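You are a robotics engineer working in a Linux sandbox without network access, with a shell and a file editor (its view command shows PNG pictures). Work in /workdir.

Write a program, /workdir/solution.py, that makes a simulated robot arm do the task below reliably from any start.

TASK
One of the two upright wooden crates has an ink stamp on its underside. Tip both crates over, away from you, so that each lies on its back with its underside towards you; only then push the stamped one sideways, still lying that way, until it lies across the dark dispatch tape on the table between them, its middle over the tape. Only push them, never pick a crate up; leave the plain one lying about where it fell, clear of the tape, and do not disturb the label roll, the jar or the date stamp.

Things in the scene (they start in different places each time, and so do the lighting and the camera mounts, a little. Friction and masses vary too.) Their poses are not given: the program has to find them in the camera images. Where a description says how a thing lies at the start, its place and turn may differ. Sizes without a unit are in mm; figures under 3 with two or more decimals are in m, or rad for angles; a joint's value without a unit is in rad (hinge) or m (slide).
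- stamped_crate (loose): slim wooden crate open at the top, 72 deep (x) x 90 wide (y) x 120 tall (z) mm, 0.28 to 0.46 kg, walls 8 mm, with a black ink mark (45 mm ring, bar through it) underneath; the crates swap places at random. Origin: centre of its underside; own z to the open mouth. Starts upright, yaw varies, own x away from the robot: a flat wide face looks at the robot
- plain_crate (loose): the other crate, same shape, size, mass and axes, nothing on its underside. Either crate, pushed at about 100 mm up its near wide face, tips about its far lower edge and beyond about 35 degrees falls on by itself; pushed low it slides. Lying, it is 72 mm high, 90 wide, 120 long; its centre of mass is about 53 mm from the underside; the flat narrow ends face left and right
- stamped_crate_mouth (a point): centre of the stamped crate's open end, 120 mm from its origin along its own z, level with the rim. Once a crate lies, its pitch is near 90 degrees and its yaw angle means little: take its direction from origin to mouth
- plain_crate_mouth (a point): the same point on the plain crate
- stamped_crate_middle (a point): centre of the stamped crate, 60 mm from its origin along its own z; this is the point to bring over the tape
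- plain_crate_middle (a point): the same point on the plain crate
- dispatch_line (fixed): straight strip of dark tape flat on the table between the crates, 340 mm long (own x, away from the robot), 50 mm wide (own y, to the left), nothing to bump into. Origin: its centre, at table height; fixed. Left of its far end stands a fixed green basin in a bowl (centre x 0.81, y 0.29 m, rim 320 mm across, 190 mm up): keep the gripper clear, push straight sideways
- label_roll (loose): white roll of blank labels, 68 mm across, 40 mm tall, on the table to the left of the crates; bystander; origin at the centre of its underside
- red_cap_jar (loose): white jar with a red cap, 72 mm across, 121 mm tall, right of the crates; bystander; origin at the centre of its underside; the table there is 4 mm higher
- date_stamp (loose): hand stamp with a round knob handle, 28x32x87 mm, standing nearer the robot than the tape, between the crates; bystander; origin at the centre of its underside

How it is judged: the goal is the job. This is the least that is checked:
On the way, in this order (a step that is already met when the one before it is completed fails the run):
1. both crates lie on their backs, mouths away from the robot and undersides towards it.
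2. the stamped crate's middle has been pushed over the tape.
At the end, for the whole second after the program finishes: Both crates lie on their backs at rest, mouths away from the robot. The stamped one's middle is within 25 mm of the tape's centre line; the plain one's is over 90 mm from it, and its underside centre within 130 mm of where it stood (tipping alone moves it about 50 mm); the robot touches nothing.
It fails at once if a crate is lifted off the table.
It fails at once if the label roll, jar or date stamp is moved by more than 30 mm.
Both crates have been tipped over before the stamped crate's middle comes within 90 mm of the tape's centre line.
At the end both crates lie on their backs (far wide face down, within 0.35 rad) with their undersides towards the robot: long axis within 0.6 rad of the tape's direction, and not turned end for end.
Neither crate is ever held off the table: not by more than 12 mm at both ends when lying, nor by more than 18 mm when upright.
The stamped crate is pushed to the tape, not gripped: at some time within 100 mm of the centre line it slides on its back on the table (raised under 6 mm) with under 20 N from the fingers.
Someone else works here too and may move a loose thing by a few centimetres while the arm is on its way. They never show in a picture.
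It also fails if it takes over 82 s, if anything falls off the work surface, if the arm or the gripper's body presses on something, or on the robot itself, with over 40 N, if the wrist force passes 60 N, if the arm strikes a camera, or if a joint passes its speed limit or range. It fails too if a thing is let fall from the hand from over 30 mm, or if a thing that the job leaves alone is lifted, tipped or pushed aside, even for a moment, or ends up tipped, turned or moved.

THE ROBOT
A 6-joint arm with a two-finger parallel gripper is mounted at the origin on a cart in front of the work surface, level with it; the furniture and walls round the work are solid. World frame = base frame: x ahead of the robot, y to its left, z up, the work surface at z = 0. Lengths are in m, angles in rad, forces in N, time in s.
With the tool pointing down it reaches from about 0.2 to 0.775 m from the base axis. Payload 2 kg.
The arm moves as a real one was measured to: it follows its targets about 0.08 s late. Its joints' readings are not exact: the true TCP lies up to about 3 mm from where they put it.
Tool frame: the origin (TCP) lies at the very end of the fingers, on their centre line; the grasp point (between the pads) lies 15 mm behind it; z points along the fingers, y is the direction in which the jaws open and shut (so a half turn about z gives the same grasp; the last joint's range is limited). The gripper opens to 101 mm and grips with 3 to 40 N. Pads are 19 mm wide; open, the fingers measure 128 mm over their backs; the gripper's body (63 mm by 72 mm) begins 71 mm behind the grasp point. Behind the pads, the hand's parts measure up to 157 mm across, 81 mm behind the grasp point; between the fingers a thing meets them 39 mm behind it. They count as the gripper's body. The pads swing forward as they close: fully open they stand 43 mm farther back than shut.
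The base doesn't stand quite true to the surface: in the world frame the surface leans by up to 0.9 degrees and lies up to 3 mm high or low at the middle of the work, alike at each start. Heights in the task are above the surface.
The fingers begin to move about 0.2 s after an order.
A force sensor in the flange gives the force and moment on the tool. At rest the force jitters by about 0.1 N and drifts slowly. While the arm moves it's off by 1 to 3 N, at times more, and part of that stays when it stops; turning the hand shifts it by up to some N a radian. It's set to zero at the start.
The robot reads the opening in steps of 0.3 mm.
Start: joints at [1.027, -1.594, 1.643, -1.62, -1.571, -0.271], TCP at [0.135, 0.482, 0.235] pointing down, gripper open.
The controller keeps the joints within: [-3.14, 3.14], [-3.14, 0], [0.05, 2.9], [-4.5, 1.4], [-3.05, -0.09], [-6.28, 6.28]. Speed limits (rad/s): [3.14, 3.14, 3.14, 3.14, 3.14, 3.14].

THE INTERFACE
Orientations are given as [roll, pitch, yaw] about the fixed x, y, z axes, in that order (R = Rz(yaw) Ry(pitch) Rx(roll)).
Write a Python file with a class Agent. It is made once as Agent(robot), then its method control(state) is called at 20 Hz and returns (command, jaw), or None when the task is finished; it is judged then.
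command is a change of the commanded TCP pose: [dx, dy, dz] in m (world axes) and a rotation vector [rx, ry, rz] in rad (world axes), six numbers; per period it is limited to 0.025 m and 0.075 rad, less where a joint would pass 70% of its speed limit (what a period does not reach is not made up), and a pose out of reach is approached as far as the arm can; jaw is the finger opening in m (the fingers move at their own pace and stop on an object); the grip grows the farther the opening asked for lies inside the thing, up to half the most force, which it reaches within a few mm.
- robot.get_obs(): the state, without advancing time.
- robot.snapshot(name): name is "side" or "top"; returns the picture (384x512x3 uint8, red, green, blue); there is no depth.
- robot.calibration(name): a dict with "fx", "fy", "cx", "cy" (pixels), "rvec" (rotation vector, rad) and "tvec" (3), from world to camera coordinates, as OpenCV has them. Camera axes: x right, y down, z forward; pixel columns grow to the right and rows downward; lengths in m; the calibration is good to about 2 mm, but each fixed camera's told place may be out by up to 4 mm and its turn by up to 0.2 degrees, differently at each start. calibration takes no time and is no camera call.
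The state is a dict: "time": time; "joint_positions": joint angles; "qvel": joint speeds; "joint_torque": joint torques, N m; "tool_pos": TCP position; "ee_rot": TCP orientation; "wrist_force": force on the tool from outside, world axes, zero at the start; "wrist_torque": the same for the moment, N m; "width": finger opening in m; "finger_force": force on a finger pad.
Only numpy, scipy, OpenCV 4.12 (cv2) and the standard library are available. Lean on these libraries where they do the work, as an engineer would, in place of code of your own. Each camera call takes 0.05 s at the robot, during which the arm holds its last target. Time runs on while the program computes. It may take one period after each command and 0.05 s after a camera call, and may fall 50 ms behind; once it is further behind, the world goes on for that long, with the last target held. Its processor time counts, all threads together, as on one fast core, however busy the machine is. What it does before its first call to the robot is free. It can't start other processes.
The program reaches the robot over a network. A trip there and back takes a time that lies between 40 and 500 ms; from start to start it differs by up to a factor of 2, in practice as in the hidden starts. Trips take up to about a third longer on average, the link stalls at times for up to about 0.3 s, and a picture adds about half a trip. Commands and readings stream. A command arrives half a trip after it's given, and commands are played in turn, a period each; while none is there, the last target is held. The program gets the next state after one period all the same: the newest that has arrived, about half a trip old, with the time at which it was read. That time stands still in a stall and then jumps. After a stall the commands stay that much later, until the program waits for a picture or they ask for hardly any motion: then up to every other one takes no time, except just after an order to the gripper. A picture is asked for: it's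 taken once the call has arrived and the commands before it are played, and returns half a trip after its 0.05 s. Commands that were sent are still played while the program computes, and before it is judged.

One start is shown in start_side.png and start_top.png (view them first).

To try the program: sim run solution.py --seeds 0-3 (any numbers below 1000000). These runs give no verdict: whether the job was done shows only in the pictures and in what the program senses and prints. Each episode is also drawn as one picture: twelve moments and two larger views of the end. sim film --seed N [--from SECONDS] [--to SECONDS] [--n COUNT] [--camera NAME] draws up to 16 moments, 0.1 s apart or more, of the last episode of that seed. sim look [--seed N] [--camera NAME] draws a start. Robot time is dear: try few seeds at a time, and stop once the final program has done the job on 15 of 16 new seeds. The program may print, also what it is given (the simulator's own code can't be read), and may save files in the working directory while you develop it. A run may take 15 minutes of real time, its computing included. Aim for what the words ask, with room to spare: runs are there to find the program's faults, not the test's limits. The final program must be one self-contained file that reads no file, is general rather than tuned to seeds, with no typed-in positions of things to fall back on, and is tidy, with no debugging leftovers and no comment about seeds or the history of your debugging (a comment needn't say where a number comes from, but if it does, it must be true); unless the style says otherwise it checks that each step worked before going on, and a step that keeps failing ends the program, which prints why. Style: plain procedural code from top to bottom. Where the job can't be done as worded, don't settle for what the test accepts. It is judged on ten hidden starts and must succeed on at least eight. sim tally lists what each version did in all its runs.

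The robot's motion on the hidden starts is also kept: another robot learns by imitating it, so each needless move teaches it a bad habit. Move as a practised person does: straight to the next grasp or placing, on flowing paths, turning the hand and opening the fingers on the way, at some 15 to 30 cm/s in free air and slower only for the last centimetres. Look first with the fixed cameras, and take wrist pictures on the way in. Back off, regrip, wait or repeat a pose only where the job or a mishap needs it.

View /workdir/start_side.png

View /workdir/start_top.png

```bash
cd /workdir; ls -la; sim --help; python3 -V; nproc
```

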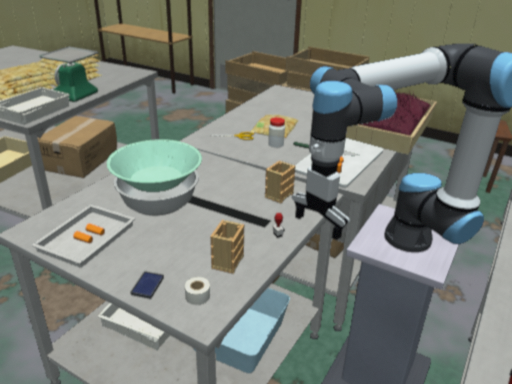

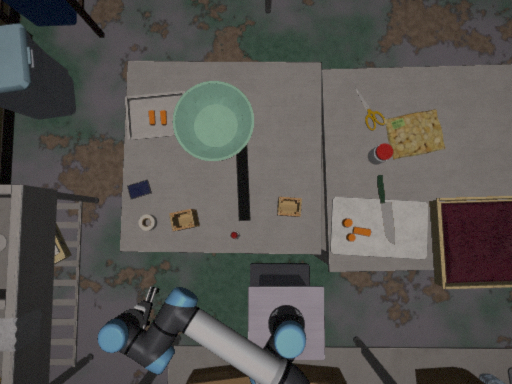

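```text
total 568
drwxr-xr-x  3 agent agent   4096 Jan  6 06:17 .
drwxr-xr-x 23 root  root    4096 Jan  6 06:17 ..
drwxr-xr-x  2 agent agent   4096 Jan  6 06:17 pics
-rw-r--r--  1 agent agent 263679 Jan  1  1970 start_side.png
-rw-r--r--  1 agent agent 301105 Jan  1  1970 start_top.png
usage: sim [-h] {run,look,film,tally} ...

positional arguments:
  {run,look,film,tally}

options:
  -h, --help            show this help message and exit
Python 3.13.15
4
```

```bash
cd /workdir; sim run --help; sim look --help; sim film --help; sim tally; ls pics
cat > probe.py <<'E'
import numpy as np, cv2, pickle, time
class Agent:
    def __init__(s, robot):
        s.r=robot
        o=robot.get_obs(); print(o)
        d={'obs':o}
        for n in ('side','top'):
            d[n]=robot.snapshot(n); d['c'+n]=robot.calibration(n); print(d['c'+n]); print(robot.get_obs()['time'])
        import os
        os.makedirs('data',exist_ok=True)
        pickle.dump(d,open('data/p%d.pkl'%len(os.listdir('data')),'wb'))
    def control(s,st):
        return None
E
python3 -c "
import cv2
for n,(x0,y0,x1,y1) in dict(side=(150,130,350,320),top=(120,130,330,270)).items():
    im=cv2.imread(f'start_{n}.png'); cv2.imwrite(f'z_{n}.png',cv2.resize(im[y0:y1,x0:x1],None,fx=5,fy=5,interpolation=cv2.INTER_CUBIC))
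"
```

View /workdir/z_side.png

View /workdir/z_top.png

```text
usage: sim run [-h] [--seeds SEEDS] [--film] program

positional arguments:
  program

options:
  -h, --help     show this help message and exit
  --seeds SEEDS
  --film
usage: sim look [-h] [--seed SEED] [--camera CAMERA]

options:
  -h, --help       show this help message and exit
  --seed SEED
  --camera CAMERA
usage: sim film [-h] [--seed SEED] [--from START] [--to STOP] [--n N]
                [--camera CAMERA]

options:
  -h, --help       show this help message and exit
  --seed SEED
  --from START
  --to STOP
  --n N
  --camera CAMERA
no runs yet
```

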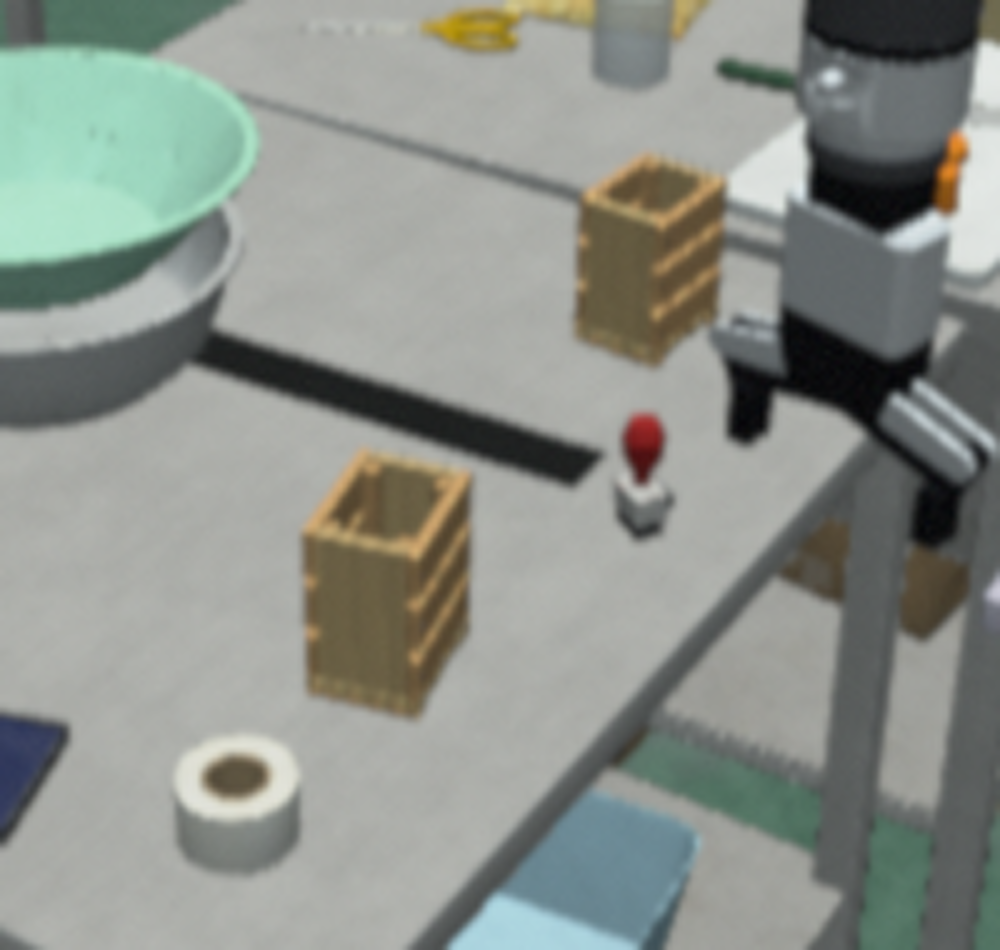

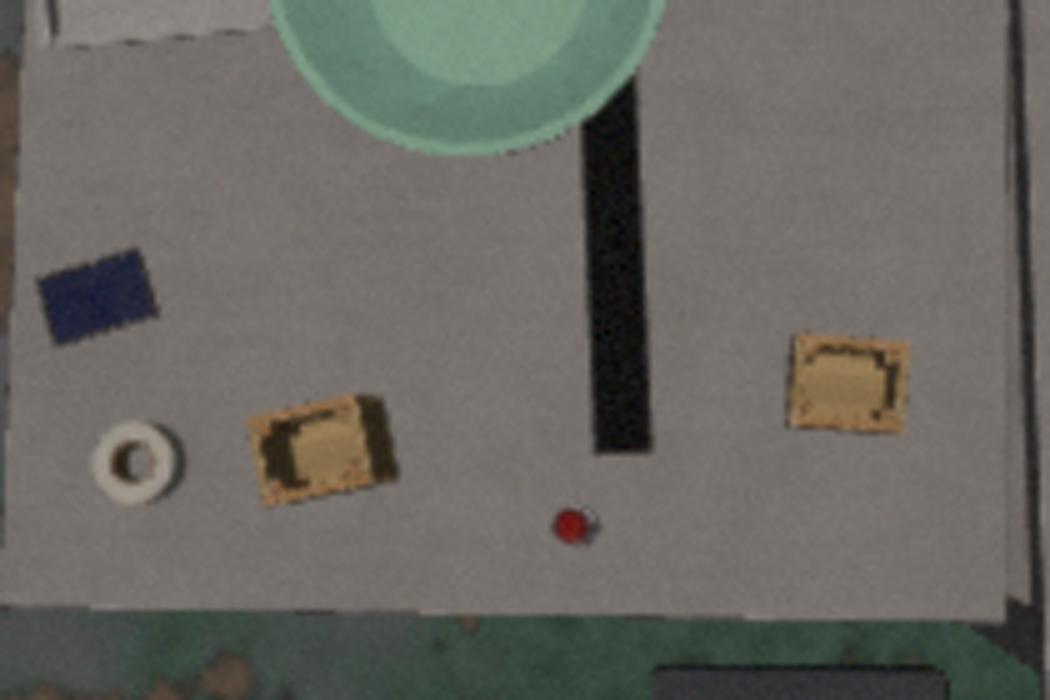

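```bash
cd /workdir; time sim run probe.py --seeds 0-7; ls data pics; sim look --seed 1
```

```text
seed 0: ran (1.62 s)
  peaks (forces smoothed over 0.04 s; joint_speed as a share of its limit): {'wrist_N': 0.02, 'joint_speed': 0.0}
  printed:
    {'time': 0.0, 'joint_positions': array([ 1.026696, -1.5939  ,  1.6434  , -1.6203  , -1.5708  , -0.271308]), 'qvel': array([ 9.09014961e-04, -2.96412980e-04, -8.35504810e-04, -1.06625851e-03,
           -7.37859052e-04, -8.35387320e-05]), 'joint_torque': array([ 3.12883902e-01, -2.21087557e+01, -2.24608349e+01, -2.41725779e+00,
           -1.36545989e-03,  1.72554461e-02]), 'tool_pos': array([0.13470434, 0.48150606, 0.23499387]), 'ee_rot': array([ 3.14158813e+00, -2.55445470e-06,  1.29800400e+00]), 'wrist_force': array([0., 0., 0.]), 'wrist_torque': array([-8.06386705e-05, -1.13461186e-03,  6.86338511e-04]), 'finger_force': 0.0, 'width': 0.10082}
    {'fx': 482.38715074605483, 'fy': 482.38715074605483, 'cx': 253.53028836217695, 'cy': 184.01909937642355, 'rvec': array([ 0.61125858, -2.41888206,  1.40338453]), 'tvec': array([0.49023885, 0.14925473, 1.56665546])}
    0.1333
    {'fx': 362.4387354700437, 'fy': 362.4387354700437, 'cx': 258.5436198084725, 'cy': 194.40405310803118, 'rvec': array([ 2.18125052, -2.17297124,  0.07620546]), 'tvec': array([0.12428964, 0.53040882, 1.51089952])}
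    0.2667
seed 1: ran (1.56 s)
  peaks (forces smoothed over 0.04 s; joint_speed as a share of its limit): {'wrist_N': 0.02, 'joint_speed': 0.0}
  printed:
    {'time': 0.0, 'joint_positions': array([ 1.026696, -1.5939  ,  1.6434  , -1.6203  , -1.5708  , -0.271296]), 'qvel': array([-0.00014596,  0.00044727, -0.0006105 , -0.00049482,  0.0021978 ,
            0.0012476 ]), 'joint_torque': array([  0.32220744, -22.16513504, -22.43955537,  -2.41087276,
             0.0461452 ,   0.04009556]), 'tool_pos': array([0.13470434, 0.48150606, 0.23499387]), 'ee_rot': array([ 3.14158813e+00, -2.55450898e-06,  1.29799200e+00]), 'wrist_force': array([0., 0., 0.]), 'wrist_torque': array([0.0131508 , 0.00876669, 0.00495536]), 'finger_force': 0.0, 'width': 0.10082}
    {'fx': 482.38715074605483, 'fy': 482.38715074605483, 'cx': 253.53028836217695, 'cy': 184.01909937642355, 'rvec': array([ 0.60648167, -2.44387602,  1.39404   ]), 'tvec': array([0.48547204, 0.14513019, 1.58397833])}
    0.1
    {'fx': 362.4387354700437, 'fy': 362.4387354700437, 'cx': 258.5436198084725, 'cy': 194.40405310803118, 'rvec': array([ 2.16956332, -2.21230407,  0.05740989]), 'tvec': array([0.11610899, 0.49594139, 1.519977  ])}
    0.2333
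seed 2: ran (1.54 s)
  peaks (forces smoothed over 0.04 s; joint_speed as a share of its limit): {'wrist_N': 0.02, 'joint_speed': 0.0}
  printed:
    {'time': 0.0, 'joint_positions': array([ 1.026708, -1.5939  ,  1.6434  , -1.6203  , -1.5708  , -0.271296]), 'qvel': array([-0.0003362 , -0.00050522,  0.00166239,  0.00011911,  0.00145859,
           -0.0012053 ]), 'joint_torque': array([ 3.13038356e-01, -2.22030339e+01, -2.24625151e+01, -2.41811490e+00,
            2.53580250e-03, -3.09128938e-02]), 'tool_pos': array([0.13469856, 0.48150767, 0.23499387]), 'ee_rot': array([ 3.14158813e+00, -2.55450898e-06,  1.29800400e+00]), 'wrist_force': array([0., 0., 0.]), 'wrist_torque': array([-0.00020188,  0.00191052,  0.00144071]), 'finger_force': 0.0, 'width': 0.10082}
    {'fx': 482.38715074605483, 'fy': 482.38715074605483, 'cx': 253.53028836217695, 'cy': 184.01909937642355, 'rvec': array([ 0.61417591, -2.4213269 ,  1.38342362]), 'tvec': array([0.52392586, 0.15056413, 1.56202245])}
    0.1
    {'fx': 362.4387354700437, 'fy': 362.4387354700437, 'cx': 258.5436198084725, 'cy': 194.40405310803118, 'rvec': array([ 2.14406394, -2.20840378,  0.06731894]), 'tvec': array([0.12899034, 0.51004341, 1.53666074])}
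    0.2167
seed 3: ran (1.55 s)
  peaks (forces smoothed over 0.04 s; joint_speed as a share of its limit): {'wrist_N': 0.02, 'joint_speed': 0.0}
  printed:
    {'time': 0.0, 'joint_positions': array([ 1.026696, -1.5939  ,  1.6434  , -1.6203  , -1.5708  , -0.271296]), 'qvel': array([-0.00058744,  0.00094058,  0.0008592 ,  0.00042279,  0.00023282,
           -0.00084704]), 'joint_torque': array([ 2.77053306e-01, -2.22667077e+01, -2.24722012e+01, -2.36987919e+00,
            2.28244940e-02, -6.10809749e-03]), 'tool_pos': array([0.13470434, 0.48150606, 0.23499387]), 'ee_rot': array([ 3.14158813e+00, -2.55450898e-06,  1.29799200e+00]), 'wrist_force': array([0., 0., 0.]), 'wrist_torque': array([-0.01035289,  0.00162155,  0.00789227]), 'finger_force': 0.0, 'width': 0.10082}
    {'fx': 482.38715074605483, 'fy': 482.38715074605483, 'cx': 253.53028836217695, 'cy': 184.01909937642355, 'rvec': array([ 0.69226962, -2.42067605,  1.39843343]), 'tvec': array([0.50148051, 0.16704855, 1.5656167 ])}
    0.1
    {'fx': 362.4387354700437, 'fy': 362.4387354700437, 'cx': 258.5436198084725, 'cy': 194.40405310803118, 'rvec': array([ 2.16853844, -2.19679941,  0.05420935]), 'tvec': array([0.12105886, 0.50843817, 1.53726738])}
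    0.225
seed 4: ran (1.55 s)
  peaks (forces smoothed over 0.04 s; joint_speed as a share of its limit): {'wrist_N': 0.02, 'joint_speed': 0.0}
  printed:
    {'time': 0.0, 'joint_positions': array([ 1.026696, -1.5939  ,  1.6434  , -1.6203  , -1.5708  , -0.271296]), 'qvel': array([-2.05978612e-05,  5.39596439e-04,  2.58318675e-04, -1.11229621e-03,
           -1.69934549e-04,  2.79354377e-04]), 'joint_torque': array([  0.30554025, -22.23639304, -22.47239381,  -2.40106487,
            -0.03591481,  -0.02347004]), 'tool_pos': array([0.13470434, 0.48150606, 0.23499387]), 'ee_rot': array([ 3.14158813e+00, -2.55450898e-06,  1.29799200e+00]), 'wrist_force': array([0., 0., 0.]), 'wrist_torque': array([ 0.00183652, -0.00343491,  0.01607368]), 'finger_force': 0.0, 'width': 0.10082}
    {'fx': 482.38715074605483, 'fy': 482.38715074605483, 'cx': 253.53028836217695, 'cy': 184.01909937642355, 'rvec': array([ 0.67152423, -2.41768569,  1.41732872]), 'tvec': array([0.498168  , 0.18956595, 1.578947  ])}
    0.1083
    {'fx': 362.4387354700437, 'fy': 362.4387354700437, 'cx': 258.5436198084725, 'cy': 194.40405310803118, 'rvec': array([ 2.14325839, -2.21147882,  0.08375682]), 'tvec': array([0.12269168, 0.53403278, 1.50421422])}
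    0.225
seed 5: ran (1.8 s)
  peaks (forces smoothed over 0.04 s; joint_speed as a share of its limit): {'wrist_N': 0.02, 'joint_speed': 0.0}
  printed:
    {'time': 0.0, 'joint_positions': array([ 1.026696, -1.5939  ,  1.6434  , -1.6203  , -1.5708  , -0.271308]), 'qvel': array([ 5.60681308e-04,  1.78840119e-03, -5.15119628e-05, -1.79295762e-03,
            1.00437885e-03, -1.07525339e-04]), 'joint_torque': array([ 3.09793040e-01, -2.23151932e+01, -2.25154578e+01, -2.38124829e+00,
           -4.74543394e-02,  2.00742424e-02]), 'tool_pos': array([0.13470434, 0.48150606, 0.23499387]), 'ee_rot': array([ 3.14158813e+00, -2.55445470e-06,  1.29800400e+00]), 'wrist_force': array([0., 0., 0.]), 'wrist_torque': array([-0.01546917, -0.00544068, -0.00131974]), 'finger_force': 0.0, 'width': 0.10082}
    {'fx': 482.38715074605483, 'fy': 482.38715074605483, 'cx': 253.53028836217695, 'cy': 184.01909937642355, 'rvec': array([ 0.60355756, -2.43830697,  1.38140664]), 'tvec': array([0.50931406, 0.1298912 , 1.5587457 ])}
    0.1083
    {'fx': 362.4387354700437, 'fy': 362.4387354700437, 'cx': 258.5436198084725, 'cy': 194.40405310803118, 'rvec': array([ 2.15227632, -2.19417942,  0.08642271]), 'tvec': array([0.12092174, 0.51895427, 1.53366788])}
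    0.475
seed 6: ran (1.59 s)
  peaks (forces smoothed over 0.04 s; joint_speed as a share of its limit): {'wrist_N': 0.02, 'joint_speed': 0.0}
  printed:
    {'time': 0.0, 'joint_positions': array([ 1.026696, -1.5939  ,  1.6434  , -1.6203  , -1.5708  , -0.271296]), 'qvel': array([-6.78585078e-04,  1.49364825e-03,  8.04638582e-04, -1.23275271e-03,
            4.54503350e-05,  3.93168618e-04]), 'joint_torque': array([ 2.92170803e-01, -2.22409310e+01, -2.24653598e+01, -2.36077352e+00,
            4.36832217e-02,  1.92830421e-02]), 'tool_pos': array([0.13470434, 0.48150606, 0.23499387]), 'ee_rot': array([ 3.14158813e+00, -2.55450898e-06,  1.29799200e+00]), 'wrist_force': array([0., 0., 0.]), 'wrist_torque': array([ 0.00191333, -0.01035221,  0.00713823]), 'finger_force': 0.0, 'width': 0.10082}
    {'fx': 482.38715074605483, 'fy': 482.38715074605483, 'cx': 253.53028836217695, 'cy': 184.01909937642355, 'rvec': array([ 0.65142985, -2.43058155,  1.37908463]), 'tvec': array([0.50284916, 0.14883797, 1.56938545])}
    0.1083
    {'fx': 362.4387354700437, 'fy': 362.4387354700437, 'cx': 258.5436198084725, 'cy': 194.40405310803118, 'rvec': array([ 2.20269627, -2.15126091,  0.06476798]), 'tvec': array([0.09331903, 0.51096419, 1.53499818])}
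    0.2667
seed 7: ran (1.67 s)
  peaks (forces smoothed over 0.04 s; joint_speed as a share of its limit): {'wrist_N': 0.02, 'joint_speed': 0.0}
  printed:
    {'time': 0.0, 'joint_positions': array([ 1.026696, -1.5939  ,  1.6434  , -1.6203  , -1.5708  , -0.271308]), 'qvel': array([-0.00046221,  0.00023597,  0.00077286, -0.00029394,  0.00179919,
           -0.00096538]), 'joint_torque': array([  0.30442385, -22.19245629, -22.50020829,  -2.31977061,
            -0.03040837,  -0.05973453]), 'tool_pos': array([0.13470434, 0.48150606, 0.23499387]), 'ee_rot': array([ 3.14158813e+00, -2.55445470e-06,  1.29800400e+00]), 'wrist_force': array([0., 0., 0.]), 'wrist_torque': array([ 0.0121993 , -0.00425216, -0.01126366]), 'finger_force': 0.0, 'width': 0.10082}
    {'fx': 482.38715074605483, 'fy': 482.38715074605483, 'cx': 253.53028836217695, 'cy': 184.01909937642355, 'rvec': array([ 0.67267469, -2.41222461,  1.41354399]), 'tvec': array([0.48974884, 0.17222857, 1.54198482])}
    0.1417
    {'fx': 362.4387354700437, 'fy': 362.4387354700437, 'cx': 258.5436198084725, 'cy': 194.40405310803118, 'rvec': array([ 2.182116  , -2.21555166,  0.0825488 ]), 'tvec': array([0.09557756, 0.50219943, 1.51562096])}
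    0.325
8 run
data:
p0.pkl
p1.pkl
p2.pkl
p3.pkl
p4.pkl
p5.pkl
p6.pkl
p7.pkl

pics:
picture: /workdir/pics/look_1.png

real	0m17.121s
user	0m0.047s
sys	0m0.004s
```

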